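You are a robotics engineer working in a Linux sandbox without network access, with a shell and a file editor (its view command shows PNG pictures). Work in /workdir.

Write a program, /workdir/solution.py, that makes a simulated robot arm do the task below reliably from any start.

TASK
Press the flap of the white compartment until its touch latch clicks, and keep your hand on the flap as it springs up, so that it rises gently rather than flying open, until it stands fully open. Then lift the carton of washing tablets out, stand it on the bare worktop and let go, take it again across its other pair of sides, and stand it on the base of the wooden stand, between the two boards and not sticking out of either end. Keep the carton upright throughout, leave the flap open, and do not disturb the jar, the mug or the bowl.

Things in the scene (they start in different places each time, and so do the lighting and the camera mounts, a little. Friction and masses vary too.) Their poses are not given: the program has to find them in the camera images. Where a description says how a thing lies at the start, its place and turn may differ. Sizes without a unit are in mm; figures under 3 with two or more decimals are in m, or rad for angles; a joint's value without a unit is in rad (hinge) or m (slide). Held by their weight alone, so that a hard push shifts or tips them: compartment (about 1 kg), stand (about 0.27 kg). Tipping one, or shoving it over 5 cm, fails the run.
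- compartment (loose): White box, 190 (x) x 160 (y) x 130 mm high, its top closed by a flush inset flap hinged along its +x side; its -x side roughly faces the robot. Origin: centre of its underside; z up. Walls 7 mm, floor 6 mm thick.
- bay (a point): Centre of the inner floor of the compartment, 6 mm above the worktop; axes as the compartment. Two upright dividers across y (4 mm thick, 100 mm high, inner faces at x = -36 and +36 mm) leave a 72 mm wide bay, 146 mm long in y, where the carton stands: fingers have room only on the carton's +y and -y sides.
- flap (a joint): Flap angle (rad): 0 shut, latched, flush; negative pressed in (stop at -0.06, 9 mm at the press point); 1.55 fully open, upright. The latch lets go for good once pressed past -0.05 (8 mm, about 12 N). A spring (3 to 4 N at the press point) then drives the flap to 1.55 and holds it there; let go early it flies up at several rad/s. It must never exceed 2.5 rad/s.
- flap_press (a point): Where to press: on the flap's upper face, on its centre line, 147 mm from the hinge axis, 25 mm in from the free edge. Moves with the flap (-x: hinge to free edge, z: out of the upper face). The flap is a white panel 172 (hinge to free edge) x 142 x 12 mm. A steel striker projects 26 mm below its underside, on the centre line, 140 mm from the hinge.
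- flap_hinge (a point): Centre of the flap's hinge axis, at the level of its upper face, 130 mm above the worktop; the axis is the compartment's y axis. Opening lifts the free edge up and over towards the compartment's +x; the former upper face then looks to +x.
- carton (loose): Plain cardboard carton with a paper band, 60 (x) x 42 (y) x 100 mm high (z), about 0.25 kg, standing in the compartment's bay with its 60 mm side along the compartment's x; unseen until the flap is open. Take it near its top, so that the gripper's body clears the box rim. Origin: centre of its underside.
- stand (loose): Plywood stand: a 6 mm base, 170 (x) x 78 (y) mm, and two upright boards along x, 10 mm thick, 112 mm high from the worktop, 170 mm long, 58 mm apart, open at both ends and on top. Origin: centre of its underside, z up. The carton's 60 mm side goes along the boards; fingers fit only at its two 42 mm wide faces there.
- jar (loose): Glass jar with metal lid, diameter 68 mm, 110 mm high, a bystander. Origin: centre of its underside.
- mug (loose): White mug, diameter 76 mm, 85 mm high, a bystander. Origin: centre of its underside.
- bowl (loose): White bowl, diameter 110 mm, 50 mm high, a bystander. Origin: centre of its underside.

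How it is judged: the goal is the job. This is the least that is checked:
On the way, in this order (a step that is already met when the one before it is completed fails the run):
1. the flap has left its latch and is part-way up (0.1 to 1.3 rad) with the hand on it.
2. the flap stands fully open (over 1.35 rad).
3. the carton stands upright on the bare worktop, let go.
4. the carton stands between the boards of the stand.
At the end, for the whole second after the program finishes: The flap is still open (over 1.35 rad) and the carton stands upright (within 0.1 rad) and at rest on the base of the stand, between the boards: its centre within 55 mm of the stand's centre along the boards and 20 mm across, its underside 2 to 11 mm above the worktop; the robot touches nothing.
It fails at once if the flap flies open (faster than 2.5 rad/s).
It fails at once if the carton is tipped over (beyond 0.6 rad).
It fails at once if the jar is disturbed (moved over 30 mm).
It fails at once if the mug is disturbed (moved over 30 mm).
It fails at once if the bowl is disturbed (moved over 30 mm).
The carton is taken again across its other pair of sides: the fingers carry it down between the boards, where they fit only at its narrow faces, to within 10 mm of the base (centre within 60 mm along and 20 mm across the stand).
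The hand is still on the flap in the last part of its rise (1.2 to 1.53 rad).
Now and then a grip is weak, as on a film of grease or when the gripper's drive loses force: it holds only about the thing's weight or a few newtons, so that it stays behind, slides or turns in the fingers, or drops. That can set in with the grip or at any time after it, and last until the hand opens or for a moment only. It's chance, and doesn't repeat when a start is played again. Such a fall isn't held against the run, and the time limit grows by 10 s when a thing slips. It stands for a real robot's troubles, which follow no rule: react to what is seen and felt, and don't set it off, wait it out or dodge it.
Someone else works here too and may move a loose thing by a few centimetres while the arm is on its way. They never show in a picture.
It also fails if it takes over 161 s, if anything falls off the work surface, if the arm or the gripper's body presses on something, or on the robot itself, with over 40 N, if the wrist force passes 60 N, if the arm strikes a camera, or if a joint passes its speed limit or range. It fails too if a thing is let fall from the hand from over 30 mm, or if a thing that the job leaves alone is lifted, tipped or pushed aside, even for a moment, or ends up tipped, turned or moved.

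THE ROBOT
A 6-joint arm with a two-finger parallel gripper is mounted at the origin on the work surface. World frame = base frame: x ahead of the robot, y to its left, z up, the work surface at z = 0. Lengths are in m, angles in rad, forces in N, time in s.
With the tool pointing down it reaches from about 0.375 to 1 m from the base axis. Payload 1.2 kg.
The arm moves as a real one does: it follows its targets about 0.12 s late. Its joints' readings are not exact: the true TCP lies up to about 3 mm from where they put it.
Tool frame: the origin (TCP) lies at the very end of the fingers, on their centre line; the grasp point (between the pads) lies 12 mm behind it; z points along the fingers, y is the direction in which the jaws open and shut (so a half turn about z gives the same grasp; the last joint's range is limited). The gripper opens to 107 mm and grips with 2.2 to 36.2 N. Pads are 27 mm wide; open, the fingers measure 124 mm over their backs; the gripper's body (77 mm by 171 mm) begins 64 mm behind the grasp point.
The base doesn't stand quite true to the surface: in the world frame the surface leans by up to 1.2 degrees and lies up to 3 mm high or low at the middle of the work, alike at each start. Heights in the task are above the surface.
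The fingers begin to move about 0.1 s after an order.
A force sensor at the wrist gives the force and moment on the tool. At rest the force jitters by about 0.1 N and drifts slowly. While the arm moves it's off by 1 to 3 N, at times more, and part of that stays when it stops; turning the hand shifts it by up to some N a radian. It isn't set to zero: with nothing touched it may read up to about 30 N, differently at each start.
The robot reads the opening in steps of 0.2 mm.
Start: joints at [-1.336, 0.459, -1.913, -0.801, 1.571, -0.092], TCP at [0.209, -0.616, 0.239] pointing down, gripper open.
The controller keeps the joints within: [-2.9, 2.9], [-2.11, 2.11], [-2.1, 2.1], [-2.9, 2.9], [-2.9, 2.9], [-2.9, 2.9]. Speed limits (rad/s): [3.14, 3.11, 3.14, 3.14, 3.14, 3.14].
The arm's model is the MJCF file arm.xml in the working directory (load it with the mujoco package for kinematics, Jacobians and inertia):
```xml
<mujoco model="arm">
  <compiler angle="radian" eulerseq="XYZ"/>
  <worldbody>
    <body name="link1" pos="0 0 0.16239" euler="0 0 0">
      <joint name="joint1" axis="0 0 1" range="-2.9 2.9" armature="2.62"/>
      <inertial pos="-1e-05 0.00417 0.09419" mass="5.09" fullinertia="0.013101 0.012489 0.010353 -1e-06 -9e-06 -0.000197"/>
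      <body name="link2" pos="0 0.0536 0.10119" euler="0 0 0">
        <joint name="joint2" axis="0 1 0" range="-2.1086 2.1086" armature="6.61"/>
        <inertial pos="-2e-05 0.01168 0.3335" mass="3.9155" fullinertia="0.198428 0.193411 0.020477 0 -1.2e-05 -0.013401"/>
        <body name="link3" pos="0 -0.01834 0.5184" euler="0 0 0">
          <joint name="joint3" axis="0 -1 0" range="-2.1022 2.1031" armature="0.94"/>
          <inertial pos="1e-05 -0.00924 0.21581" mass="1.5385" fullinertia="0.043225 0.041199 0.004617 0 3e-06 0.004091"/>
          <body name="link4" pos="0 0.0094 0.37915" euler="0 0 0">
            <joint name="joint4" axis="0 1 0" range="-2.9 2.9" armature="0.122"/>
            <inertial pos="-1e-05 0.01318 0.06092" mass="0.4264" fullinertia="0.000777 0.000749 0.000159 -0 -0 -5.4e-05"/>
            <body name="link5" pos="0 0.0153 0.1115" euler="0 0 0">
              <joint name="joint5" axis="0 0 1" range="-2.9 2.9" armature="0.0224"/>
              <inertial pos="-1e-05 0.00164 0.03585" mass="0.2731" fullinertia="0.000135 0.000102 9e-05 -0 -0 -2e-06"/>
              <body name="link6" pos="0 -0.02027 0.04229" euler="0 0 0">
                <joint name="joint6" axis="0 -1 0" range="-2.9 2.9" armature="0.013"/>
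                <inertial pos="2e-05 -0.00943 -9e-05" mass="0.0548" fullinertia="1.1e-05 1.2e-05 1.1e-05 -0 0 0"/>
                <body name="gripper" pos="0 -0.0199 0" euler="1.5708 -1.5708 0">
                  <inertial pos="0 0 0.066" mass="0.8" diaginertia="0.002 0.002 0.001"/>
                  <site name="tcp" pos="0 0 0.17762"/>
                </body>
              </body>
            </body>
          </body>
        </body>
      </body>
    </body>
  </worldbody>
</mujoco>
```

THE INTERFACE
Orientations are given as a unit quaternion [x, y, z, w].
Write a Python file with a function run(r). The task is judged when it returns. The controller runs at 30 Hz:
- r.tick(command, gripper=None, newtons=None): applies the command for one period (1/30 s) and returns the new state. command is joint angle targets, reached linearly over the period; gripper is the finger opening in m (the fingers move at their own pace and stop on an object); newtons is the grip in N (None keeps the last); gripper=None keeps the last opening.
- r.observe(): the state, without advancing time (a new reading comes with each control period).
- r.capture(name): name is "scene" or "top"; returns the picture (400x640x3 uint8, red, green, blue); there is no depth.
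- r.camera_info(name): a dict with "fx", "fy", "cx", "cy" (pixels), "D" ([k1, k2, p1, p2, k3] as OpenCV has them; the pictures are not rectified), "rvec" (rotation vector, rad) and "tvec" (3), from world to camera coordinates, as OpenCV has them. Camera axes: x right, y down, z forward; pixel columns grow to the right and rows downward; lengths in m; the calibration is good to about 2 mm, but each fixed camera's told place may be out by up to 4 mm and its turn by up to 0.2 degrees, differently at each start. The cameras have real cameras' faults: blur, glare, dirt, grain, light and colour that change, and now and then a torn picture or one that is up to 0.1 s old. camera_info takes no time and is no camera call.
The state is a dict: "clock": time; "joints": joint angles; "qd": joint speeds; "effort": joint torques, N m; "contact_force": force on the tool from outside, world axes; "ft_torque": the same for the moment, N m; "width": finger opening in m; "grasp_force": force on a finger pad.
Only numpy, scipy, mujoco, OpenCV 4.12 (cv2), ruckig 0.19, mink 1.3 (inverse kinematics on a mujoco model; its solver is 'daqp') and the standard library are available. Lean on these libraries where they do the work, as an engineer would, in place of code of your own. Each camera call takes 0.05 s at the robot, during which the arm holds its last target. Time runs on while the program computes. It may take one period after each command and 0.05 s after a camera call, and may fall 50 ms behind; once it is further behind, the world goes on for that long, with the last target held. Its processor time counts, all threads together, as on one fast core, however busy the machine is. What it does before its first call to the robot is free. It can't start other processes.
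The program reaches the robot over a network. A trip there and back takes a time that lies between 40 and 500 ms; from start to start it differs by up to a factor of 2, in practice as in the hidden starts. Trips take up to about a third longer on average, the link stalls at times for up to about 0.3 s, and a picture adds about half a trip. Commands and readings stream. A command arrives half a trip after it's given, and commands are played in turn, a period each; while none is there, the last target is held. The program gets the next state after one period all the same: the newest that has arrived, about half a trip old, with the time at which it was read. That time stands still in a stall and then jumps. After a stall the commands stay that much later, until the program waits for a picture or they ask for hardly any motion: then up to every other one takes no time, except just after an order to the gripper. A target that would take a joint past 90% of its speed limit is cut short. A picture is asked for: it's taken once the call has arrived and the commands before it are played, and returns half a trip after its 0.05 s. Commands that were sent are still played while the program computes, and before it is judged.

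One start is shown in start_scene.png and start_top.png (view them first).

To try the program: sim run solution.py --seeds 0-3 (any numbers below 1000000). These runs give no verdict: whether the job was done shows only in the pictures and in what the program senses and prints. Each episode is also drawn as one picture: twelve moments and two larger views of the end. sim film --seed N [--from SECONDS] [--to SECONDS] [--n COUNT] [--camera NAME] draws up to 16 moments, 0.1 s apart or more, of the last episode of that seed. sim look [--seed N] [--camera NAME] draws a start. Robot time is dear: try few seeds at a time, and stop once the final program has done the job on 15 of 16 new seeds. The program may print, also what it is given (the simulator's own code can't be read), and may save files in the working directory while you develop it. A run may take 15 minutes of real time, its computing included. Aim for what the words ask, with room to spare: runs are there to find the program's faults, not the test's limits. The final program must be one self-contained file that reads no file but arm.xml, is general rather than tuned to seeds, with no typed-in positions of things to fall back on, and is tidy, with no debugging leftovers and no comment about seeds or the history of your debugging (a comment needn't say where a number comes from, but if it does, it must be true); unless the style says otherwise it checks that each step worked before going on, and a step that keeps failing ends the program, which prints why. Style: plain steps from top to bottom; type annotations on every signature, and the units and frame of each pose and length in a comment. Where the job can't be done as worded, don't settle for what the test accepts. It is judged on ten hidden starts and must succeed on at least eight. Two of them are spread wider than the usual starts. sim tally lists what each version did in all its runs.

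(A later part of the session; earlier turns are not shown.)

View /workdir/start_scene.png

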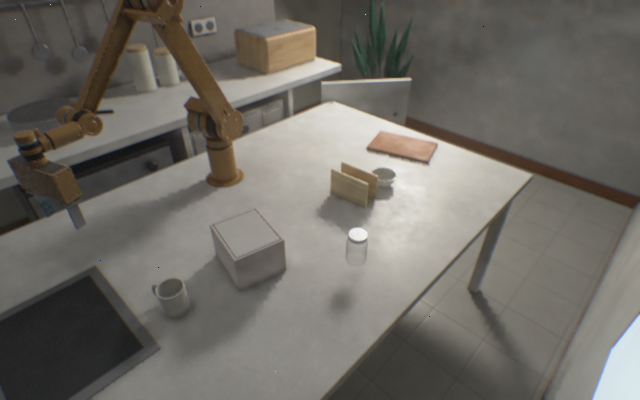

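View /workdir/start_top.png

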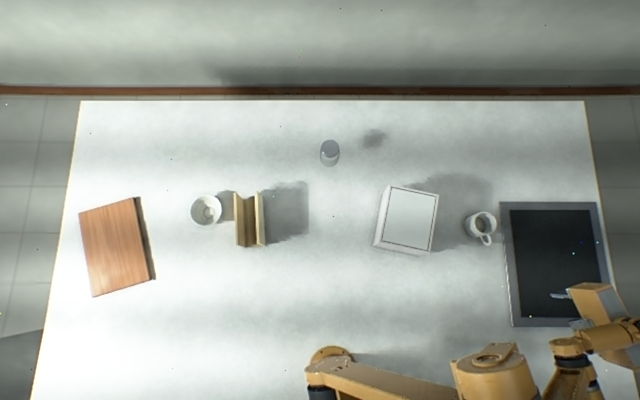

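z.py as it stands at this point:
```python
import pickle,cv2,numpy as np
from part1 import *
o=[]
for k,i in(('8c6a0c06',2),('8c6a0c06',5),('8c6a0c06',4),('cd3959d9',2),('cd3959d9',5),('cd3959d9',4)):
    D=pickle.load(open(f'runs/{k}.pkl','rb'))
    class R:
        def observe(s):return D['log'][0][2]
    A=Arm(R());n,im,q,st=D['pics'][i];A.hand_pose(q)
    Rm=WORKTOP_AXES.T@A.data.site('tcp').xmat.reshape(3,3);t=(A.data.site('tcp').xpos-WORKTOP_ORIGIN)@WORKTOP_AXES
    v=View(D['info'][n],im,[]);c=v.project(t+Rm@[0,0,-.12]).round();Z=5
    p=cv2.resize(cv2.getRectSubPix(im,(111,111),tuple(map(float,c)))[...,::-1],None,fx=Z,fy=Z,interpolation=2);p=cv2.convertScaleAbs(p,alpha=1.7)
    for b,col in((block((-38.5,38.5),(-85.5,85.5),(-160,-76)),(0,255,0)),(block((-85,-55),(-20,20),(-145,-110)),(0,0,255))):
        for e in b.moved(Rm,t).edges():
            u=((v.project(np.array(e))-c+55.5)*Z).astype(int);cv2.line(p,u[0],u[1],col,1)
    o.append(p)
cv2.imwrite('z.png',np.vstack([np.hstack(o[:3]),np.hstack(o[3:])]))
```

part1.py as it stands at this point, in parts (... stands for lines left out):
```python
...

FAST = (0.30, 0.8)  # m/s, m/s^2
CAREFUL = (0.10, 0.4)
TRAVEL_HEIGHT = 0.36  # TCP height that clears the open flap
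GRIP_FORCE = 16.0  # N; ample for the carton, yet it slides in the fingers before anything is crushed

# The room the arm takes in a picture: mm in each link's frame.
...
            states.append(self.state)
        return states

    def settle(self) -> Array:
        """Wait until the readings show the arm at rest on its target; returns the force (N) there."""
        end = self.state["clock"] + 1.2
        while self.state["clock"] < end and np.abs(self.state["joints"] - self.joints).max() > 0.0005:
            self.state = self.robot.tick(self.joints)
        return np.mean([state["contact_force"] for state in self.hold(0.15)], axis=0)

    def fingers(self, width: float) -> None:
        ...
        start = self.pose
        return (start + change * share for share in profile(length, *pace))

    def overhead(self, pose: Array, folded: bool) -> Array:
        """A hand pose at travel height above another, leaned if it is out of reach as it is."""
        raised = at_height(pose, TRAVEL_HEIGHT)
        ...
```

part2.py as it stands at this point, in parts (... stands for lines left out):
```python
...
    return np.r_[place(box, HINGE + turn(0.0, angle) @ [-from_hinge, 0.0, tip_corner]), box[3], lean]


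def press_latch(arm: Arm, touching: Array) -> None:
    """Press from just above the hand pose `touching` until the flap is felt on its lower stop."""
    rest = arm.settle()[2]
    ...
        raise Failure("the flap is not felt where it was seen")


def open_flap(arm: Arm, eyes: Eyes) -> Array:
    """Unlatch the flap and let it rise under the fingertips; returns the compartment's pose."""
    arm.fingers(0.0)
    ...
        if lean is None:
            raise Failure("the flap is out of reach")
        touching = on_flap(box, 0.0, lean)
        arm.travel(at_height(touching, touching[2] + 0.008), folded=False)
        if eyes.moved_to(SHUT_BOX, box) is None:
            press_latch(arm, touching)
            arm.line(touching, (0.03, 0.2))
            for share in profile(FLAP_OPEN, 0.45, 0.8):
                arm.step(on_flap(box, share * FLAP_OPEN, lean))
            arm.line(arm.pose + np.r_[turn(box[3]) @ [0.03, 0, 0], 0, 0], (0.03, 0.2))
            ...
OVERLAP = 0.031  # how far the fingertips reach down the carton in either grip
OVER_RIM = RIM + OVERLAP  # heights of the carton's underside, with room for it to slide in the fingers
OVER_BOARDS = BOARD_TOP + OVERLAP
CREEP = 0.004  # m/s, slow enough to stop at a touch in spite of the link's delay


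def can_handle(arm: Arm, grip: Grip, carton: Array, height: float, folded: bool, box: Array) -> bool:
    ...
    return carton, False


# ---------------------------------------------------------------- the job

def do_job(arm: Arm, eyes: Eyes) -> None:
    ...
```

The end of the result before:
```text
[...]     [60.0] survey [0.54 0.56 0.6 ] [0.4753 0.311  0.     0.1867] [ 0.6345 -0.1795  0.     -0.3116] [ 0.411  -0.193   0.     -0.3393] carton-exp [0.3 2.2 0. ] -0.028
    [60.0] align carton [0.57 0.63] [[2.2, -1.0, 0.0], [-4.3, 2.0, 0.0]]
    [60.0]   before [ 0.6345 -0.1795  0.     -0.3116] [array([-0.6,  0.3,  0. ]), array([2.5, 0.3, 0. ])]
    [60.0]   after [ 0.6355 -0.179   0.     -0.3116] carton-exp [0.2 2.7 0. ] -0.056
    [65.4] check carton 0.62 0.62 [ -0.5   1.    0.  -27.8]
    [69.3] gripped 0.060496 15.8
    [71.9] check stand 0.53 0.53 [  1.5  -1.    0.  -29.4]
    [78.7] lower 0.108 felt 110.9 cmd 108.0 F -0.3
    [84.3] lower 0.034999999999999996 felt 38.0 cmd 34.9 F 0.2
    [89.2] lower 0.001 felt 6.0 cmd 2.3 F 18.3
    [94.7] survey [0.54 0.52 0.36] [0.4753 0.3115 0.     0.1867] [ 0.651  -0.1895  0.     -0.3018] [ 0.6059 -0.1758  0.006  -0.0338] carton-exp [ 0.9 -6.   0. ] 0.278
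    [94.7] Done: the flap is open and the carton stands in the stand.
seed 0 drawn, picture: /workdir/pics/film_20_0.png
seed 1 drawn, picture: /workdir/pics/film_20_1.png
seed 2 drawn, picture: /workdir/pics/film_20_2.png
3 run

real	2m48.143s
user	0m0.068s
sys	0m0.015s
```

View /workdir/pics/film_20_2.png

```bash
cd /workdir; cat > z.py <<'E'
import pickle,cv2,numpy as np
from part1 import *
o=[]
for k,sp,st,by in(('b5348b29',[.35,-.255],[.575,-.25],[.535,.133]),('8c6a0c06',[.665,.315],[.654,.15],[.55,-.16]),('cd3959d9',[.41,-.195],[.64,-.18],[.475,.311])):
    D=pickle.load(open(f'runs/{k}.pkl','rb'));row=[]
    for i,p in((-8,sp),(-7,sp),(-6,sp),(-5,sp),(-4,st),(-3,st),(-2,st),(-1,st)):
        n,im,q,s=D['pics'][i]
        v=View(D['info'][n],im,[]);c=v.project(np.array([*p,.08])).round();row.append(cv2.convertScaleAbs(cv2.resize(cv2.getRectSubPix(im,(91,91),tuple(map(float,c)))[...,::-1],None,fx=4,fy=4,interpolation=2),alpha=1.3))
    o+=[np.hstack(row[:4]),np.hstack(row[4:])]
cv2.imwrite('z.png',np.vstack(o))
E
python z.py
```

View /workdir/z.png

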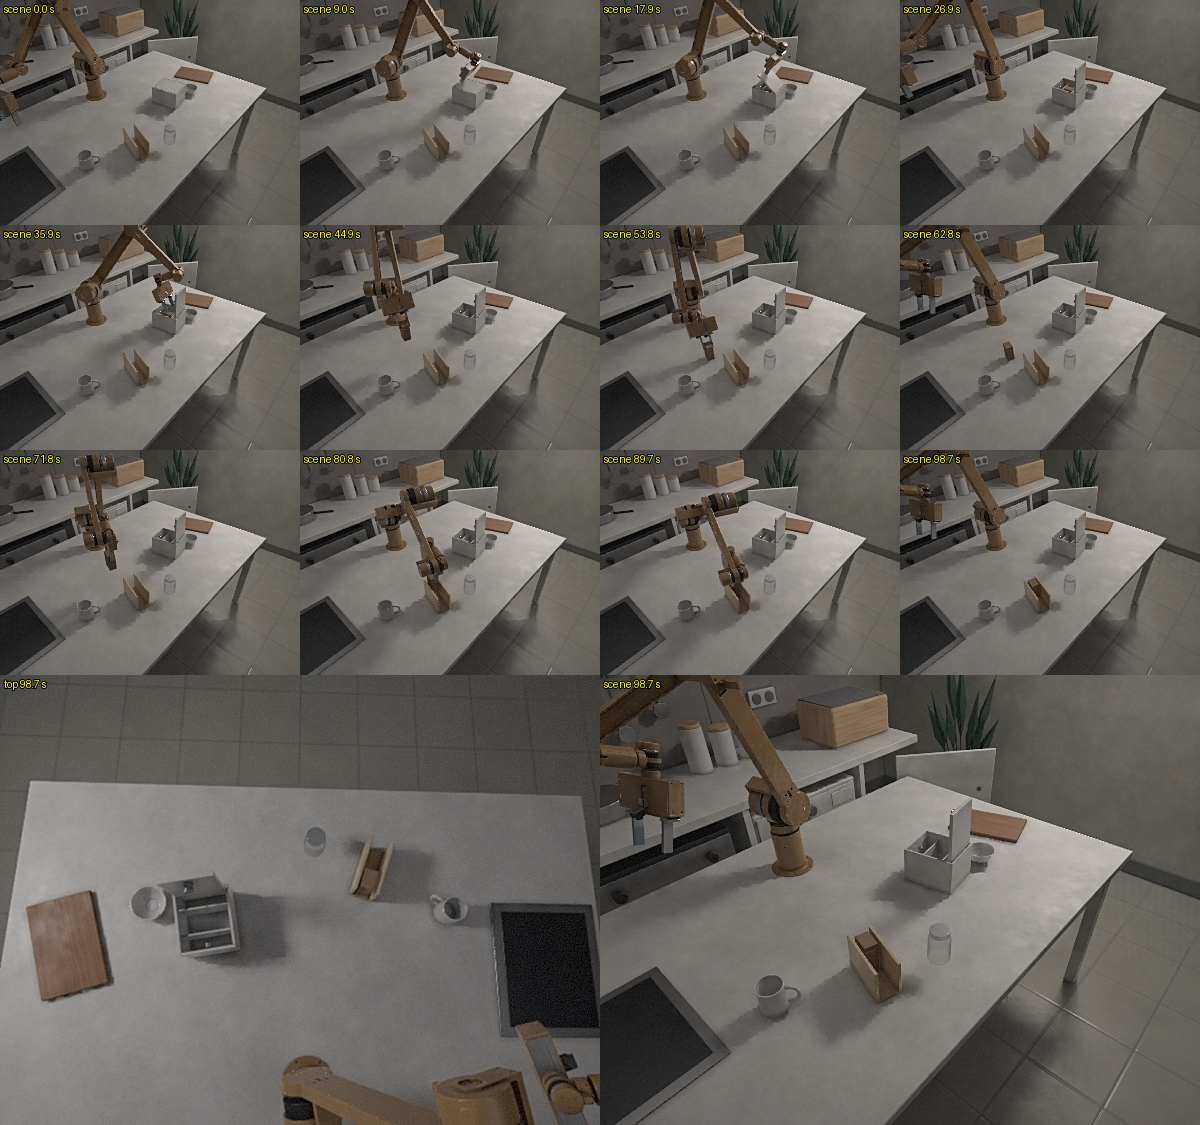

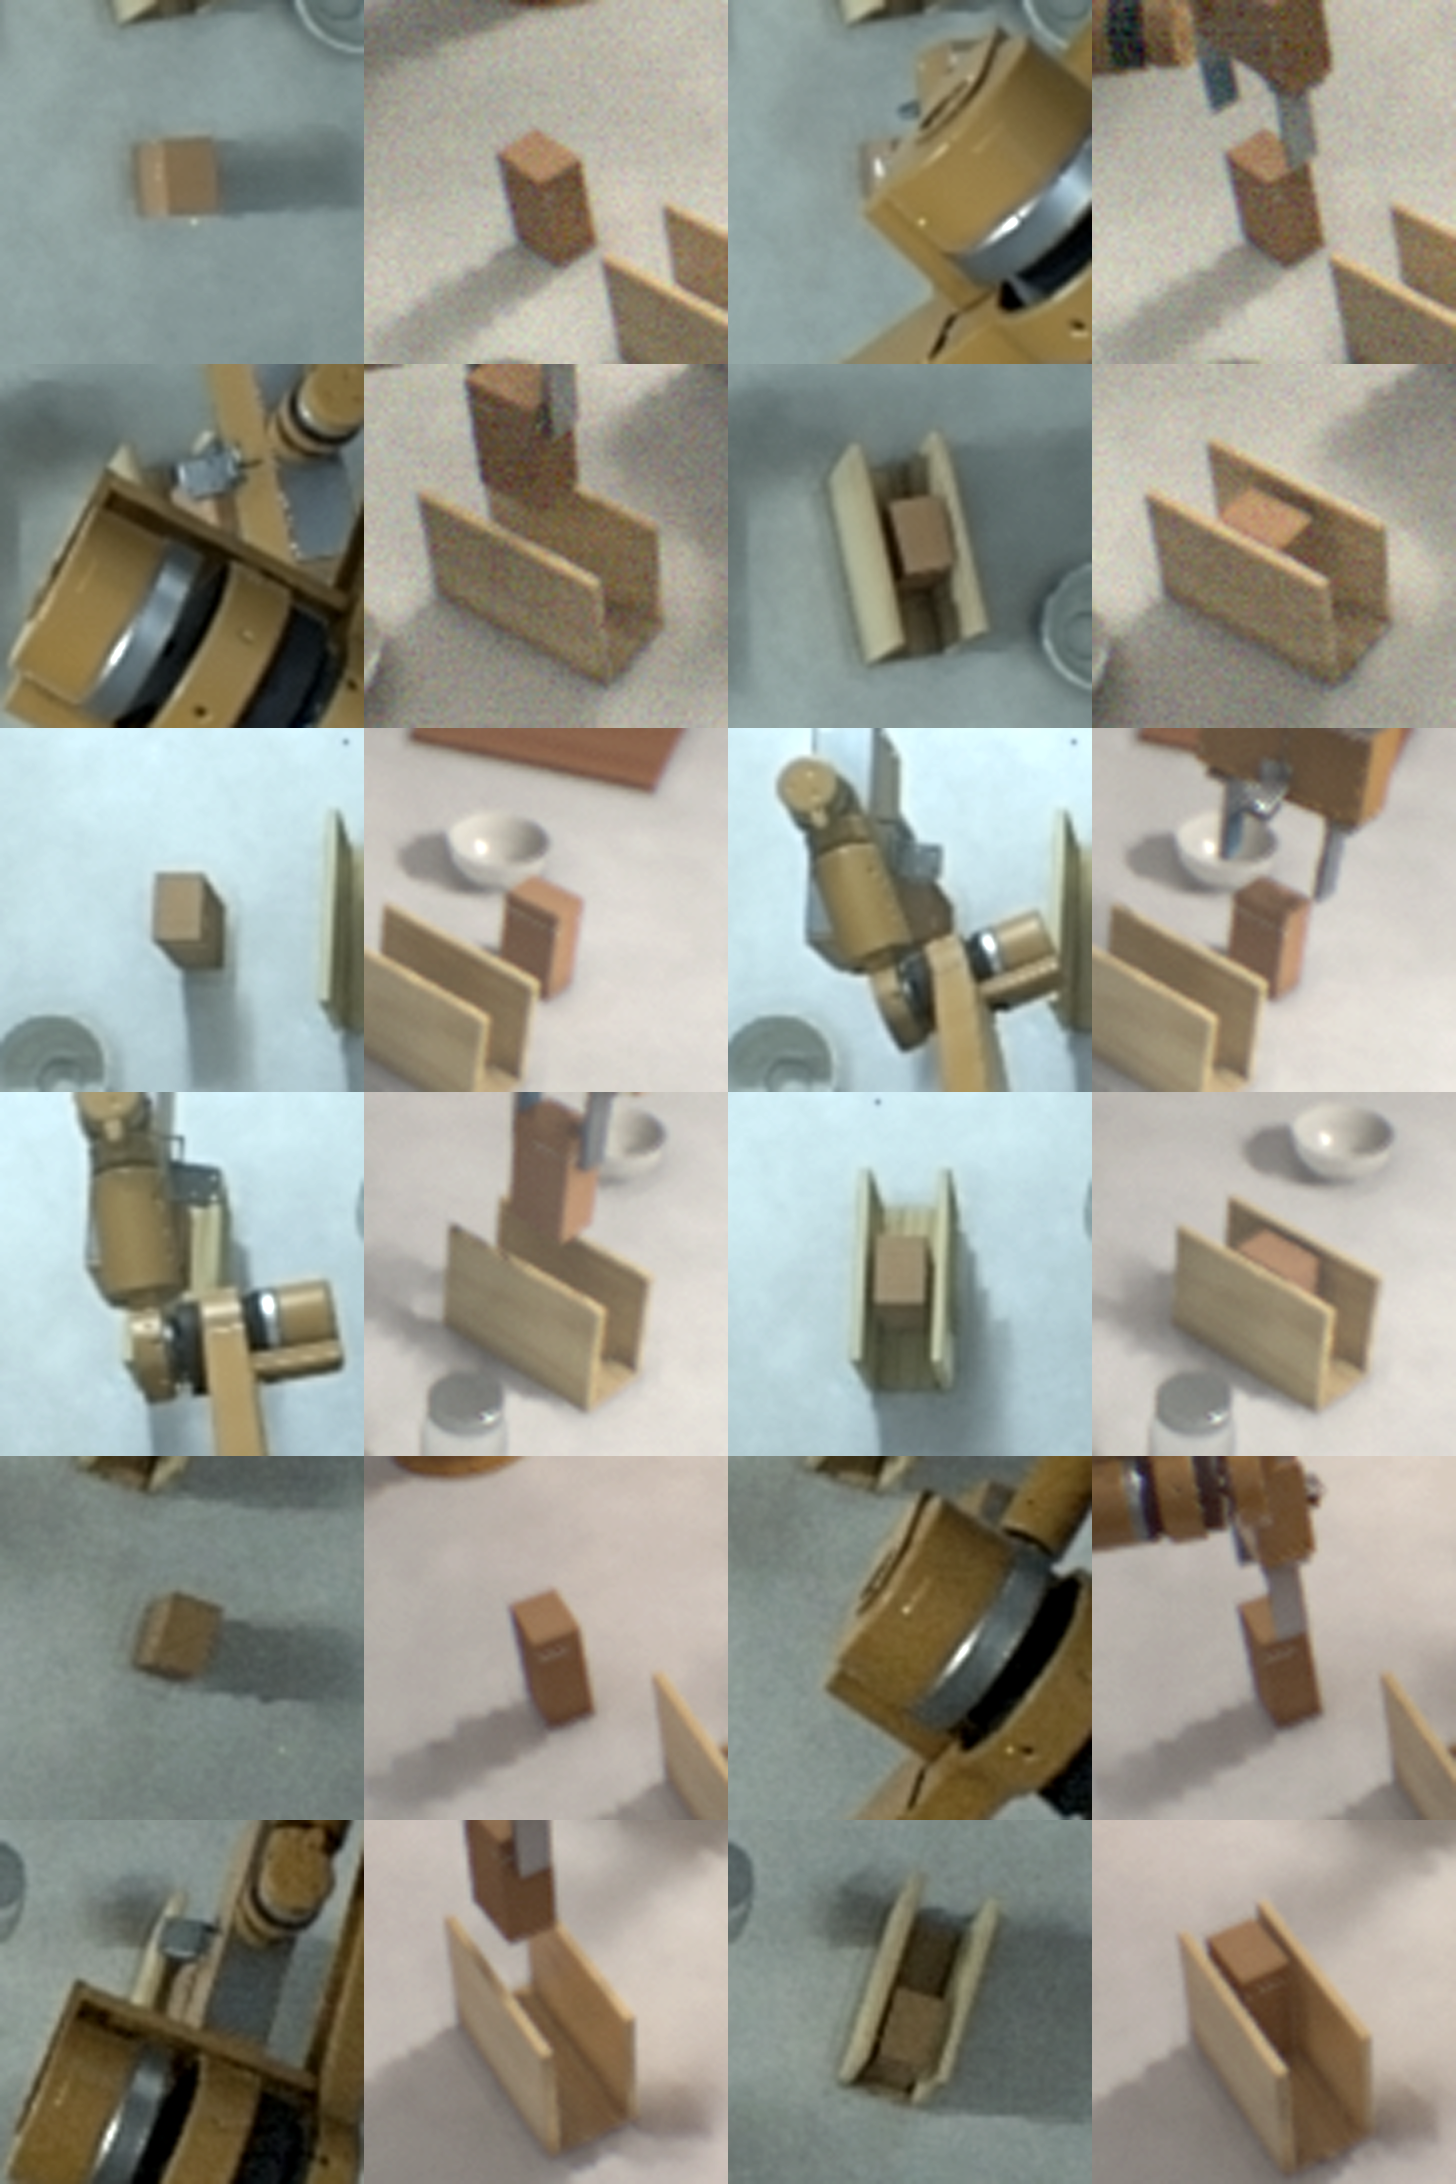

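```bash
cd /workdir; python - <<'E'
s=open('part1.py').read()
s=s.replace("GRIP_FORCE = 16.0","GRIP_FORCE = 13.0")
s=s.replace('''    def settle(self) -> Array:
        """Wait until the readings show the arm at rest on its target; returns the force (N) there."""''','''    def settle(self) -> float:
        """Wait until the readings show the arm at rest on its target; returns the upward force (N) there."""''')
s=s.replace('''np.mean([state["contact_force"] for state in self.hold(0.15)], axis=0)''','''float(np.mean([state["contact_force"][2] for state in self.hold(0.15)]))''')
s=s.replace('''    def overhead(''','''    def feel(self, level: float, rest: float, depth: float = 0.003) -> bool:
        """Creep down to `depth` below a TCP height (m); True, and eased off, if something is in the way.

        `rest` is the upward force (N) read with nothing touched.
        """
        while True:
            while self.pose[2] > level - depth and self.state["contact_force"][2] - rest < TOUCH:
                self.step(self.pose - [0, 0, CREEP * PERIOD, 0, 0])
            force = self.settle() - rest
            print('feel',round(level*1000,1),'at',round((self.sensed_pose()[2]-level)*1000,1),'F',round(force,1)) #DBG
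            if force > 0.8 * TOUCH:
                self.line(at_height(self.pose, self.sensed_pose()[2] + 0.0005), CAREFUL)
                return True
            if self.pose[2] <= level - depth:
                return False

    def come_down_to(self, level: float) -> None:
        """Move straight down until the TCP is just above a height (m)."""
        self.line(at_height(self.pose, level + 0.003), CAREFUL)

    def overhead(''')
s=s.replace("TRAVEL_HEIGHT = 0.36","CREEP = 0.004  # m/s, slow enough to stop at a touch in spite of the link's delay\nTOUCH = 5.0  # N, well above the force sensor's errors\nTRAVEL_HEIGHT = 0.36")
open('part1.py','w').write(s)

s=open('part2.py').read()
s=s.replace("CREEP = 0.004  # m/s, slow enough to stop at a touch in spite of the link's delay\n","")
a=s.index("def press_latch");b=s.index("def open_flap")
s=s[:a]+'''def press_latch(arm: Arm, touching: Array, rest: float) -> bool:
    """Press on from the hand pose `touching`; True once the flap is felt on its lower stop."""
    while arm.pose[2] > touching[2] - 0.018:
        depth, force = touching[2] - arm.sensed_pose()[2], arm.state["contact_force"][2] - rest
        if force > (15.0 if depth > 0.008 else 22.0):
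            break
        arm.step(arm.pose - [0, 0, 0.003 * PERIOD, 0, 0])
    force = arm.settle() - rest
    print('pressed',round(force,1),round((touching[2]-arm.sensed_pose()[2])*1000,1)) #DBG
    return force > 10.0


'''+s[b:]
s=s.replace('''        arm.travel(at_height(touching, touching[2] + 0.008), folded=False)
        if eyes.moved_to(SHUT_BOX, box) is None:
            press_latch(arm, touching)
''','''        arm.travel(at_height(touching, touching[2] + 0.008), folded=False)
        rest = arm.settle()
        arm.line(touching, (0.01, 0.1))
        if eyes.moved_to(SHUT_BOX, box) is None and press_latch(arm, touching, rest):
''')
a=s.index("def take(");b=s.index("# ---------------------------------------------------------------- the job")
s=s[:a]+'''def take(arm: Arm, grip: Grip, carton: Array, rest: float, height: float) -> bool:
    """Bring the open fingers down round the carton, grip it and lift its underside to a height (m).

    False if the fingers meet something on the way down. `rest` is the force (N) read with nothing touched.
    """
    hand = grip.hand(carton)
    arm.come_down_to(hand[2] + OVERLAP)
    if arm.feel(hand[2] + OVERLAP, rest):
        print("A finger met something beside the carton.")
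        return False
    arm.line(hand, CAREFUL)
    width = arm.close()
    print('gripped',arm.state['width'],round(arm.state['grasp_force'],1)) #DBG
    if abs(width - grip.width) > 0.006:
        print("The fingers did not close on the carton's faces.")
        arm.open(opening)
        return False
    carry(arm, grip, at_height(carton, height), (0.15, 0.5))
    return True


def set_down(arm: Arm, grip: Grip, floor: float, rest: float) -> None:
    """Stand the carton on the surface at this height (m) below it, let go and rise clear of it."""
    landing = floor + grip.tcp[2]  # TCP height
    # Pause where the fingertips would meet the top of a carton that has dropped on the way down.
    arm.line(at_height(arm.pose, landing + OVERLAP - 0.002), CAREFUL)
    arm.settle()
    check_held(arm, grip)
    arm.come_down_to(landing)
    if not arm.feel(landing, rest, depth=0.012):
        raise Failure("the carton meets no surface")
    arm.open(grip.width + 0.03)
    arm.line(at_height(arm.pose, RIM + 0.02), (0.15, 0.5))


def move_to_worktop(arm: Arm, eyes: Eyes, scene: Scene) -> Array:
    """Take the carton by its wide faces and stand it on bare worktop; returns its expected pose."""
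    grip, spot, carton = WIDE_FACES, choose_spot(arm, scene), scene.carton
    in_bay = inside(scene.box, carton, 0.095, 0.08)
    # In the bay each finger goes down the middle of the gap between the carton and the nearer wall.
    gap = 0.052 - abs(local(scene.box, carton)[1]) if in_bay else 0.052
    arm.fingers(grip.width + max(gap - 0.009, 0.008))
    at_rim = RIM + 0.0065  # TCP height at which the leaning fingertips are level with the rim
    arm.travel(at_height(grip.hand(carton), at_rim + 0.004), folded=True)
    moved = eyes.moved_to(OPEN_BOX, scene.box) if in_bay else eyes.moved_to(CARTON, carton, scene.blocks())
    rest = arm.settle()
    if moved is not None or arm.feel(at_rim, rest) or not take(arm, grip, carton, rest, OVER_RIM):
        return carton
    x, y, _ = local(scene.box, spot)
    if in_bay and x > -0.04:  # round the side of the flap
        carry(arm, grip, np.r_[place(scene.box, [-0.03, y, OVER_RIM]), carton[3]])
    carry(arm, grip, at_height(spot, OVER_RIM))
    set_down(arm, grip, 0.0, arm.settle())
    return spot


def move_to_stand(arm: Arm, eyes: Eyes, scene: Scene, folded: bool) -> tuple[Array, bool]:
    """Take the carton by its narrow faces into the stand; returns its expected pose, and if it is in."""
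    grip, carton, stand = NARROW_FACES, scene.carton, scene.stand
    if arm.folded != folded:
        arm.park(folded)
    arm.fingers(grip.width + 0.034)
    hand = grip.hand(carton)
    arm.travel(at_height(hand, RIM), folded)
    arm.come_down_to(hand[2] + OVERLAP)
    if (eyes.moved_to(CARTON, carton, scene.blocks()) is not None
            or not take(arm, grip, carton, arm.settle(), OVER_BOARDS)):
        return carton, False
    at_boards = BOARD_TOP + grip.tcp[2]  # TCP height at which the carton would meet the boards
    asides = [0.0, 0.006, -0.006]  # m across the stand, tried in turn if it does
    for _ in range(2 * TRIES):
        slot = slot_in_stand(arm, stand, carton[3], folded, scene.box)
        if slot is None or not asides:
            break
        slot[:3] += turn(slot[3]) @ [0.0, asides[0], 0.0]
        carry(arm, grip, at_height(slot, OVER_BOARDS))
        rest = arm.settle()
        arm.come_down_to(at_boards)
        moved = eyes.moved_to(STAND, stand, OPEN_BOX.blocks(scene.box) + CARTON.blocks(at_height(slot, BOARD_TOP)))
        check_held(arm, grip)
        if moved is not None:
            stand, asides = moved, [0.0, 0.006, -0.006]
        elif arm.feel(at_boards, rest):
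            print("The carton met a board.")
            asides.pop(0)
        else:
            set_down(arm, grip, FLOOR, rest)
            return slot, True
        carry(arm, grip, at_height(slot, OVER_BOARDS), CAREFUL)
    print("The carton does not go in from here; putting it back.")
    carry(arm, grip, at_height(carton, OVER_BOARDS))
    set_down(arm, grip, carton[2], arm.settle())
    return carton, False


'''+s[b:]
s=s.replace("    arm.line(hand, CAREFUL)\n    width = arm.close()","    arm.line(hand, CAREFUL)\n    opening, width = arm.state[\"width\"], arm.close()")
open('part2.py','w').write(s)
E
cat > ev3.py <<'E'
exec(open('part1.py').read()+open('part2.py').read())
import pickle
np.set_printoptions(precision=3,suppress=True,linewidth=200)
for k,b,st,e in(('b5348b29',[.5357,.133,0,-.15],[.575,-.25,0,.152],[4.3,-1.3,0]),('8c6a0c06',[.551,-.163,0,.4],[.654,.151,0,-.07],[-.8,1.8,0]),('cd3959d9',[.4753,.311,0,.187],[.635,-.179,0,-.31],[2.2,-1,0])):
    D=pickle.load(open(f'runs/{k}.pkl','rb'));b=np.array(b);st=np.array(st)
    for i in (6,10,16):
        V=[View(D['info'][n],im,[]) for n,im,q,s in D['pics'][i:i+2]];V[0].error=np.array(e)/1000;V[1].error=np.array(e)/-500
        O=OPEN_BOX.blocks(b)+STAND.blocks(st)
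        print(k,i,'bay %.2f'%fit(V,CARTON,[at_height(b,FLOOR)],.048,1.57,O)[0],'stand %.2f'%fit(V,CARTON,[at_height(st,FLOOR)],.048,1.57,O)[0],'blobs',[round(fit(V,CARTON,[g],.036,1.57,O)[0],2) for g in brown_guesses(V[0],.02,4,O)])
E
OMP_NUM_THREADS=1 python ev3.py; cat part1.py part2.py wrap.py > dev.py; time sim run dev.py --seeds 2-9 > out.txt; cut -c1-220 out.txt
```

```text
b5348b29 6 bay 0.38 stand 0.25 blobs [0.24, 0.27, 0.25, 0.24]
b5348b29 10 bay 0.17 stand 0.26 blobs [0.61, 0.26, 0.25, 0.25]
b5348b29 16 bay 0.16 stand 0.47 blobs [0.25, 0.27, 0.25, 0.28]
8c6a0c06 6 bay 0.41 stand 0.26 blobs [0.25, 0.26, 0.24, 0.22]
8c6a0c06 10 bay 0.17 stand 0.21 blobs [0.58, 0.26, 0.27, 0.24]
8c6a0c06 16 bay 0.17 stand 0.42 blobs [0.25, 0.25, 0.24, 0.21]
cd3959d9 6 bay 0.55 stand 0.26 blobs [0.32, 0.26, 0.32, 0.18]
cd3959d9 10 bay 0.18 stand 0.31 blobs [0.6, 0.32, 0.26, 0.32]
cd3959d9 16 bay 0.19 stand 0.34 blobs [0.34, 0.26, 0.33, 0.29]
seed 2: ran (100.15 s, 3.69 s of it while the program computed)
  peaks (forces smoothed over 0.04 s; joint_speed as a share of its limit): {'wrist_N': 28.77, 'joint_speed': 0.63}; upsets: ['stand was moved 19 mm at 80.4 s']
  printed:
    key cd3959d9
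    [0.0] shut box 0.71 [0.476  0.3115 0.     0.1867]
    [0.0] align compartment [0.71 0.33] [[1.2, -1.0, 0.0], [-2.3, 2.0, 0.0]]
    [8.8] check compartment 0.41 0.41 [1. 0. 0. 0.]
    [16.4] pressed 27.7 10.7
    [22.7] open/shut 0.54 0.36
    [30.3] survey [0.55 0.56 0.55] [0.4753 0.311  0.     0.1867] [ 0.6345 -0.1795  0.     -0.3116] [0.4728 0.3155 0.006  0.1867] carton-exp [-1.4  3.3  0. ] 0.0
    [30.3] spot [ 0.41   -0.165   0.     -0.3116] room 0.111 hidden False folded True
    [36.5] check open compartment 0.5 0.5 [-1.   0.   0.  -8.8]
    [41.4] feel 136.5 at -3.1 F 0.0
    [44.4] feel 112.0 at -3.2 F -0.0
    [46.4] gripped 0.042188 12.9
    [58.0] feel 75.0 at -1.2 F 26.6
    [63.1] survey [0.55 0.56 0.6 ] [0.4753 0.311  0.     0.178 ] [ 0.6345 -0.1795  0.     -0.3116] [ 0.412  -0.1635  0.     -0.3393] carton-exp [1.4 2.  0. ] -0.028
    [63.1] align carton [0.56 0.62] [[2.2, -1.2, 0.0], [-4.3, 2.3, 0.0]]
    [63.1]   before [ 0.6345 -0.1795  0.     -0.3116] [array([-0.2,  0.5,  0. ]), array([ 1.6, -0. ,  0. ])]
    [63.1]   after [ 0.6355 -0.1795  0.     -0.3116] carton-exp [1.4 2.2 0. ] -0.028
    [69.3] check carton 0.61 0.61 [  0.    1.    0.  -27.8]
    [73.6] feel 100.0 at -3.1 F 0.1
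    [75.5] gripped 0.060098000000000006 13.0
    [80.1] check stand 0.48 0.53 [16.  -9.   0.  -9.8]
    [84.3] feel 181.0 at -3.0 F 0.0
    [90.2] feel 75.0 at -0.2 F 18.1
    [95.8] survey [0.54 0.52 0.39] [0.4753 0.3115 0.     0.1867] [ 0.651  -0.189   0.     -0.3116] [ 0.6094 -0.1718  0.006  -0.2005] carton-exp [ 2.8 -0.7  0. ] 0.111
    [95.8] Done: the flap is open and the carton stands in the stand.
seed 3: ran (94.39 s, 3.59 s of it while the program computed)
  peaks (forces smoothed over 0.04 s; joint_speed as a share of its limit): {'wrist_N': 23.88, 'joint_speed': 0.63}; upsets: ['stand was moved 25 mm at 47.9 s']
  printed:
    key d6327a15
    [0.0] shut box 0.69 [ 0.559  -0.267   0.     -0.3108]
    [0.0] align compartment [0.69 0.44] [[0.0, -0.7, 0.0], [0.0, 1.3, 0.0]]
    [7.7] check compartment 0.54 0.54 [ 0.  -1.   0.   8.8]
    [15.1] pressed 22.5 10.3
    [21.4] open/shut 0.52 0.32
    [27.7] survey [0.57 0.52 0.53] [ 0.562  -0.2693  0.     -0.302 ] [ 0.573   0.3165  0.     -0.2385] [ 0.555  -0.2678  0.006  -0.3108] carton-exp [-3.3 -2.7  0. ] 0.0
    [27.7] spot [0.365  0.345  0.     0.0572] room 0.11 hidden False folded True
    [32.6] check open compartment 0.54 0.54 [-4.5  2.5  0.   0. ]
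    [36.8] feel 136.5 at -3.1 F 0.2
    [39.7] feel 112.0 at -3.1 F 0.5
    [41.5] gripped 0.041989000000000005 12.9
    [53.0] feel 75.0 at -0.3 F 18.5
    [59.0] survey [0.57 0.52 0.58] [ 0.562  -0.2693  0.     -0.302 ] [ 0.56    0.3385  0.     -0.2483] [0.3645 0.3415 0.     0.0572] carton-exp [-0.7 -3.5  0. ] 0.0
    [59.0] align carton [0.55 0.62] [[-0.2, 0.7, 0.0], [0.3, -1.3, 0.0]]
    [59.0]   before [ 0.56    0.3385  0.     -0.2483] [array([1. , 0.2, 0. ]), array([ 7.1, -7.5,  0. ])]
    [59.0]   after [ 0.56    0.3385  0.     -0.2385] carton-exp [-0.1 -3.8  0. ] -0.028
    [65.4] check carton 0.66 0.66 [  0.    0.    0.  138.9]
    [69.5] feel 100.0 at -3.1 F -0.1
    [71.3] gripped 0.060098000000000006 12.9
    [75.5] check stand 0.49 0.49 [-1.  0.  0.  0.]
    [79.2] feel 181.0 at -3.0 F 0.0
    [84.7] feel 75.0 at -0.3 F 15.3
    [90.5] survey [0.56 0.52 0.41] [ 0.562  -0.2703  0.     -0.2933] [ 0.56    0.3385  0.     -0.2385] [ 0.5331  0.346   0.006  -0.2107] carton-exp [2.1 0.9 0. ] 0.028
    [90.5] Done: the flap is open and the carton stands in the stand.
seed 4: ran (34.5 s, 1.56 s of it while the program computed)
  peaks (forces smoothed over 0.04 s; joint_speed as a share of its limit): {'wrist_N': 26.56, 'joint_speed': 0.63}
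  printed:
    key a1e0ec89
    [0.0] shut box 0.67 [ 0.5095  0.235   0.     -0.002 ]
    [0.0] align compartment [0.67 0.36] [[1.0, -1.2, 0.0], [-2.0, 2.3, 0.0]]
    [8.9] check compartment 0.42 0.42 [-0.5  0.   0.   8.8]
    [16.6] pressed 26.0 11.0
    [23.0] open/shut 0.58 0.34
    [30.4] survey [0.58 0.55 0.52] [ 0.508   0.2352  0.     -0.002 ] [ 0.653 -0.22   0.    -0.227] [ 0.506   0.2457  0.006  -0.002 ] carton-exp [-2.5  9.5  0. ] 0.0
    [30.4] Stopped: there is no bare spot from which the carton could be taken into the stand.
seed 5: ran (102.65 s, 3.53 s of it while the program computed)
  peaks (forces smoothed over 0.04 s; joint_speed as a share of its limit): {'wrist_N': 27.57, 'joint_speed': 0.63}
  printed:
    key 5a2b749c
    [0.0] shut box 0.69 [ 0.487  -0.3075  0.     -0.3445]
    [0.0] align compartment [0.69 0.51] [[-0.8, 0.8, 0.0], [1.7, -1.7, 0.0]]
    [7.9] check compartment 0.59 0.59 [-0.5  0.   0.   0. ]
    [15.8] pressed 26.4 11.0
    [22.1] open/shut 0.52 0.36
    [28.9] survey [0.58 0.52 0.5 ] [ 0.4883 -0.3098  0.     -0.3445] [ 0.641   0.205   0.     -0.3305] [ 0.4938 -0.3053  0.006  -0.3255] carton-exp [4.6 4.9 0. ] 0.028
    [28.9] spot [ 0.65    0.375   0.     -0.1767] room 0.095 hidden False folded False
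    [34.1] check open compartment 0.57 0.57 [0. 1. 0. 0.]
    [39.0] feel 136.5 at -3.1 F -0.4
    [42.0] feel 112.0 at -3.1 F -0.0
    [43.9] gripped 0.042188 12.8
    [56.2] feel 75.0 at -0.2 F 16.2
    [62.0] survey [0.59 0.5  0.51] [ 0.4878 -0.3093  0.     -0.3533] [ 0.6405  0.205   0.     -0.3207] [ 0.6475  0.371   0.     -0.2045] carton-exp [-1.8 -4.4  0. ] -0.028
    [62.0] align carton [0.41 0.63] [[1.3, 0.7, 0.0], [-2.7, -1.3, 0.0]]
    [62.0]   before [ 0.6405  0.205   0.     -0.3207] [array([4.6, 0.5, 0. ]), array([ 4.3, -0.2,  0. ])]
    [62.0]   after [ 0.6445  0.204   0.     -0.3305] carton-exp [ 2.1 -4.   0. ] 0.028
    [71.3] check carton 0.63 0.63 [-0.5  0.   0.   0. ]
    [75.6] feel 100.0 at -3.1 F -0.4
    [77.5] gripped 0.060695000000000006 12.8
    [82.1] check stand 0.49 0.49 [-1.  1.  0.  0.]
    [86.5] feel 181.0 at -3.0 F -0.2
    [92.5] feel 75.0 at -0.6 F 17.8
    [98.3] survey [0.53 0.52 0.44] [ 0.4878 -0.3083  0.     -0.3533] [ 0.645   0.2045  0.     -0.3305] [ 0.6457  0.206   0.006  -0.386 ] carton-exp [0.5 2.3 0. ] -0.056
    [98.3] Done: the flap is open and the carton stands in the stand.
seed 6: ran (100.17 s, 3.5 s of it while the program computed)
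  peaks (forces smoothed over 0.04 s; joint_speed as a share of its limit): {'wrist_N': 28.07, 'joint_speed': 0.63}
  printed:
    key 9fe09bb4
    [0.0] shut box 0.65 [0.513  0.2    0.     0.2541]
    [0.0] align compartment [0.65 0.34] [[0.2, -0.3, 0.0], [-0.3, 0.7, 0.0]]
    [8.8] check compartment 0.36 0.36 [ 1.   0.5  0.  -8.8]
    [16.4] pressed 26.9 11.2
    [22.8] open/shut 0.57 0.36
    [30.3] survey [0.57 0.56 0.51] [0.5143 0.1998 0.     0.2541] [ 0.569  -0.2125  0.     -0.1318] [0.5168 0.1888 0.006  0.1708] carton-exp [  1.  -12.1   0. ] -0.083
    [30.3] spot [ 0.35   -0.255   0.     -0.1318] room 0.119 hidden False folded True
    [36.3] check open compartment 0.53 0.53 [-2.  -4.   0.  35.1]
    [41.1] feel 136.5 at -3.1 F -0.2
    [44.2] feel 112.0 at -3.2 F -0.0
    [46.3] gripped 0.042188 12.8
    [57.7] feel 75.0 at -1.1 F 22.4
    [62.6] survey [0.57 0.56 0.6 ] [0.5143 0.1998 0.     0.2541] [ 0.5695 -0.2125  0.     -0.122 ] [ 0.348  -0.2535  0.     -0.1318] carton-exp [-2.2  1.2  0. ] -0.0
    [62.6] align carton [0.6  0.61] [[-0.2, -1.2, 0.0], [0.3, 2.3, 0.0]]
    [62.6]   before [ 0.5695 -0.2125  0.     -0.122 ] [array([-3.7,  1.1,  0. ]), array([ 1.3, -2.4,  0. ])]
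    [62.6]   after [ 0.5695 -0.214   0.     -0.122 ] carton-exp [-1.7  0.1  0. ] -0.028
    [68.9] check carton 0.61 0.61 [  0.    1.    0.  -27.8]
    [73.3] feel 100.0 at -3.1 F -0.1
    [75.1] gripped 0.060496 12.8
    [79.8] check stand 0.57 0.57 [ 0.5 -0.5  0.  -9.8]
    [84.1] feel 181.0 at -3.0 F -0.2
    [90.0] feel 75.0 at -0.4 F 17.4
    [95.8] survey [0.56 0.54 0.36] [0.5143 0.1998 0.     0.2541] [ 0.568  -0.213   0.     -0.1122] [ 0.5685 -0.2185  0.006  -0.0386] carton-exp [-0.4 -4.6  0. ] 0.083
    [95.8] Done: the flap is open and the carton stands in the stand.
seed 7: ran (101.36 s, 3.4 s of it while the program computed)
  peaks (forces smoothed over 0.04 s; joint_speed as a share of its limit): {'wrist_N': 30.1, 'joint_speed': 0.63}
  printed:
    key af6a1acc
    [0.0] shut box 0.67 [ 0.5275 -0.21    0.     -0.3108]
    [0.0] align compartment [0.67 0.48] [[0.7, -1.3, 0.0], [-1.3, 2.7, 0.0]]
    [8.4] check compartment 0.49 0.49 [ 0.  -0.5  0.   0. ]
    [16.3] pressed 28.5 11.3
    [22.6] open/shut 0.49 0.33
    [29.6] survey [0.53 0.57 0.49] [ 0.5288 -0.2112  0.     -0.3108] [0.4425 0.18   0.     0.2201] [ 0.5263 -0.2152  0.006  -0.3941] carton-exp [ 1.5 -6.3  0. ] -0.083
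    [29.6] spot [0.365  0.345  0.     0.2201] room 0.111 hidden False folded True
    [35.0] check open compartment 0.51 0.51 [-3.5  2.5  0.   8.8]
    [39.6] feel 136.5 at -3.1 F 0.0
    [42.7] feel 112.0 at -3.2 F -0.2
    [44.8] gripped 0.042785000000000004 12.6
    [56.9] feel 75.0 at -1.0 F 22.2
    [63.2] survey [0.54 0.56 0.57] [ 0.5278 -0.2107  0.     -0.3108] [0.4425 0.1805 0.     0.2103] [0.3625 0.344  0.     0.2479] carton-exp [-2.7 -0.4  0. ] 0.028
    [63.2] align carton [0.56 0.58] [[-0.5, -1.0, 0.0], [1.0, 2.0, 0.0]]
    [63.2]   before [0.4425 0.1805 0.     0.2103] [array([ 0.3, -1.1,  0. ]), array([-1.4,  0.8,  0. ])]
    [63.2]   after [0.442  0.18   0.     0.2201] carton-exp [-3.2 -1.2  0. ] 0.028
    [70.0] check carton 0.63 0.63 [  0.    2.    0.  -83.3]
    [74.3] feel 100.0 at -3.1 F -0.1
    [76.2] gripped 0.059899 13.0
    [80.8] check stand 0.51 0.51 [-1.5  1.   0.   9.8]
    [85.2] feel 181.0 at -3.0 F -0.0
    [91.3] feel 75.0 at -0.3 F 24.3
    [97.2] survey [0.54 0.56 0.33] [ 0.5288 -0.2107  0.     -0.3196] [0.442  0.18   0.     0.2201] [0.4355 0.186  0.006  0.2757] carton-exp [-5.   7.3  0. ] 0.056
    [97.2] Done: the flap is open and the carton stands in the stand.
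seed 8: ran (102.79 s, 3.24 s of it while the program computed)
  peaks (forces smoothed over 0.04 s; joint_speed as a share of its limit): {'wrist_N': 27.31, 'joint_speed': 0.63}; upsets: ['stand was moved 16 mm at 78.9 s']
  printed:
    key 9f6b6cfc
    [0.0] shut box 0.65 [ 0.48   0.17   0.    -0.122]
    [0.0] align compartment [0.65 0.37] [[-4.7, 2.8, 0.0], [9.3, -5.7, 0.0]]
    [8.7] check compartment 0.39 0.39 [ 2.5 -1.5  0.   0. ]
    [16.1] pressed 26.8 10.7
    [22.4] open/shut 0.56 0.31
    [29.5] survey [0.56 0.55 0.54] [ 0.4877  0.1652  0.     -0.122 ] [ 0.476  -0.2665  0.     -0.1028] [ 0.4807  0.1647  0.006  -0.1498] carton-exp [-3.7 -3.   0. ] -0.028
    [29.5] spot [ 0.275  -0.345   0.     -0.1978] room 0.11 hidden False folded True
    [35.4] check open compartment 0.52 0.52 [-3.5 -1.   0.  17.5]
    [39.9] feel 136.5 at -3.1 F -0.2
    [43.1] feel 112.0 at -3.2 F -0.0
    [45.0] gripped 0.041989000000000005 12.9
    [56.7] feel 75.0 at -1.0 F 22.0
    [61.5] survey [0.56 0.55 0.58] [ 0.4882  0.1652  0.     -0.122 ] [ 0.4755 -0.2665  0.     -0.1028] [ 0.278  -0.3415  0.     -0.3089] carton-exp [2.3 4.  0. ] -0.111
    [61.5] align carton [0.6  0.64] [[-2.7, 0.0, 0.0], [5.3, 0.0, 0.0]]
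    [61.5]   before [ 0.4755 -0.2665  0.     -0.1028] [array([-1.7, -7.7,  0. ]), array([ 1.9, -3.8,  0. ])]
    [61.5]   after [ 0.4765 -0.271   0.     -0.1126] carton-exp [2.2 1.8 0. ] -0.028
    [67.7] check carton 0.67 0.67 [ -2.5   0.5   0.  -55.6]
    [71.9] feel 100.0 at -3.2 F 0.0
    [73.8] gripped 0.059899 13.0
    [78.6] check stand 0.28 0.56 [ 9.5 14.   0.   9.8]
    [78.6] The stand has been moved.
    [83.3] check stand 0.58 0.58 [-0.5 -0.5  0.   9.8]
    [87.4] feel 181.0 at -3.0 F 0.3
    [93.3] feel 75.0 at -0.2 F 20.1
    [99.0] survey [0.53 0.53 0.44] [ 0.4862  0.1677  0.     -0.122 ] [ 0.485  -0.257   0.     -0.1126] [ 0.487  -0.264   0.006  -0.0194] carton-exp [ 1.7 -6.9  0. ] 0.083
    [99.0] Done: the flap is open and the carton stands in the stand.
seed 9: ran (104.14 s, 3.48 s of it while the program computed)
  peaks (forces smoothed over 0.04 s; joint_speed as a share of its limit): {'wrist_N': 27.74, 'joint_speed': 0.63}; upsets: ['stand was moved 22 mm at 80.0 s']
  printed:
    key 9ffca971
    [0.0] shut box 0.71 [ 0.464  -0.235   0.      0.0667]
    [0.0] align compartment [0.71 0.45] [[2.2, -0.7, 0.0], [-4.3, 1.3, 0.0]]
    [8.2] check compartment 0.5 0.5 [ 0.5  0.   0.  17.5]
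    [15.8] pressed 27.1 11.1
    [22.1] open/shut 0.52 0.3
    [29.1] survey [0.57 0.53 0.5 ] [ 0.4623 -0.2358  0.      0.0755] [0.57   0.2905 0.     0.2952] [ 0.4588 -0.2328  0.006   0.0667] carton-exp [-2.9  1.7  0. ] -0.0
    [29.1] spot [0.32   0.3    0.     0.2952] room 0.109 hidden False folded True
    [34.2] check open compartment 0.55 0.55 [-0.5  0.5  0.   0. ]
    [39.0] feel 136.5 at -3.1 F 0.2
    [42.0] feel 112.0 at -3.1 F 0.3
    [43.8] gripped 0.042586000000000006 12.6
    [55.6] feel 75.0 at -1.1 F 23.8
    [61.7] survey [0.56 0.53 0.59] [ 0.4623 -0.2358  0.      0.0755] [0.5705 0.2905 0.     0.2854] [0.3235 0.2985 0.     0.3229] carton-exp [ 2.9 -2.5  0. ] 0.028
    [61.7] align carton [0.53 0.65] [[3.3, -2.2, 0.0], [-6.7, 4.3, 0.0]]
    [61.7]   before [0.5705 0.2905 0.     0.2854] [array([2.6, 1.8, 0. ]), array([-0.3, -1. ,  0. ])]
    [61.7]   after [0.569  0.291  0.     0.2854] carton-exp [ 2.1 -1.2  0. ] 0.0
    [68.7] check carton 0.65 0.65 [0. 1. 0. 0.]
    [73.1] feel 100.0 at -3.1 F -0.1
    [75.0] gripped 0.059899 13.0
    [79.7] check stand 0.28 0.54 [-20.   -8.5   0.   88.2]
    [79.7] The stand has been moved.
    [84.7] check stand 0.54 0.54 [-1.  -1.   0.  -9.8]
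    [89.0] feel 181.0 at -3.0 F 0.2
    [93.8] feel 75.0 at 4.2 F 14.6
    [99.9] survey [0.53 0.52 0.39] [ 0.4618 -0.2358  0.      0.0755] [0.551  0.2805 0.     0.2952] [0.5525 0.282  0.006  0.3458] carton-exp [ 3.1 -1.7  0. ] -0.028
    [99.9] Done: the flap is open and the carton stands in the stand.
seed 2 drawn, picture: /workdir/pics/film_28_2.png
seed 3 drawn, picture: /workdir/pics/film_28_3.png
seed 4 drawn, picture: /workdir/pics/film_28_4.png
seed 5 drawn, picture: /workdir/pics/film_28_5.png
seed 6 drawn, picture: /workdir/pics/film_28_6.png
seed 7 drawn, picture: /workdir/pics/film_28_7.png
seed 8 drawn, picture: /workdir/pics/film_28_8.png
seed 9 drawn, picture: /workdir/pics/film_28_9.png
8 run

real	3m40.594s
user	0m0.028s
sys	0m0.020s
```

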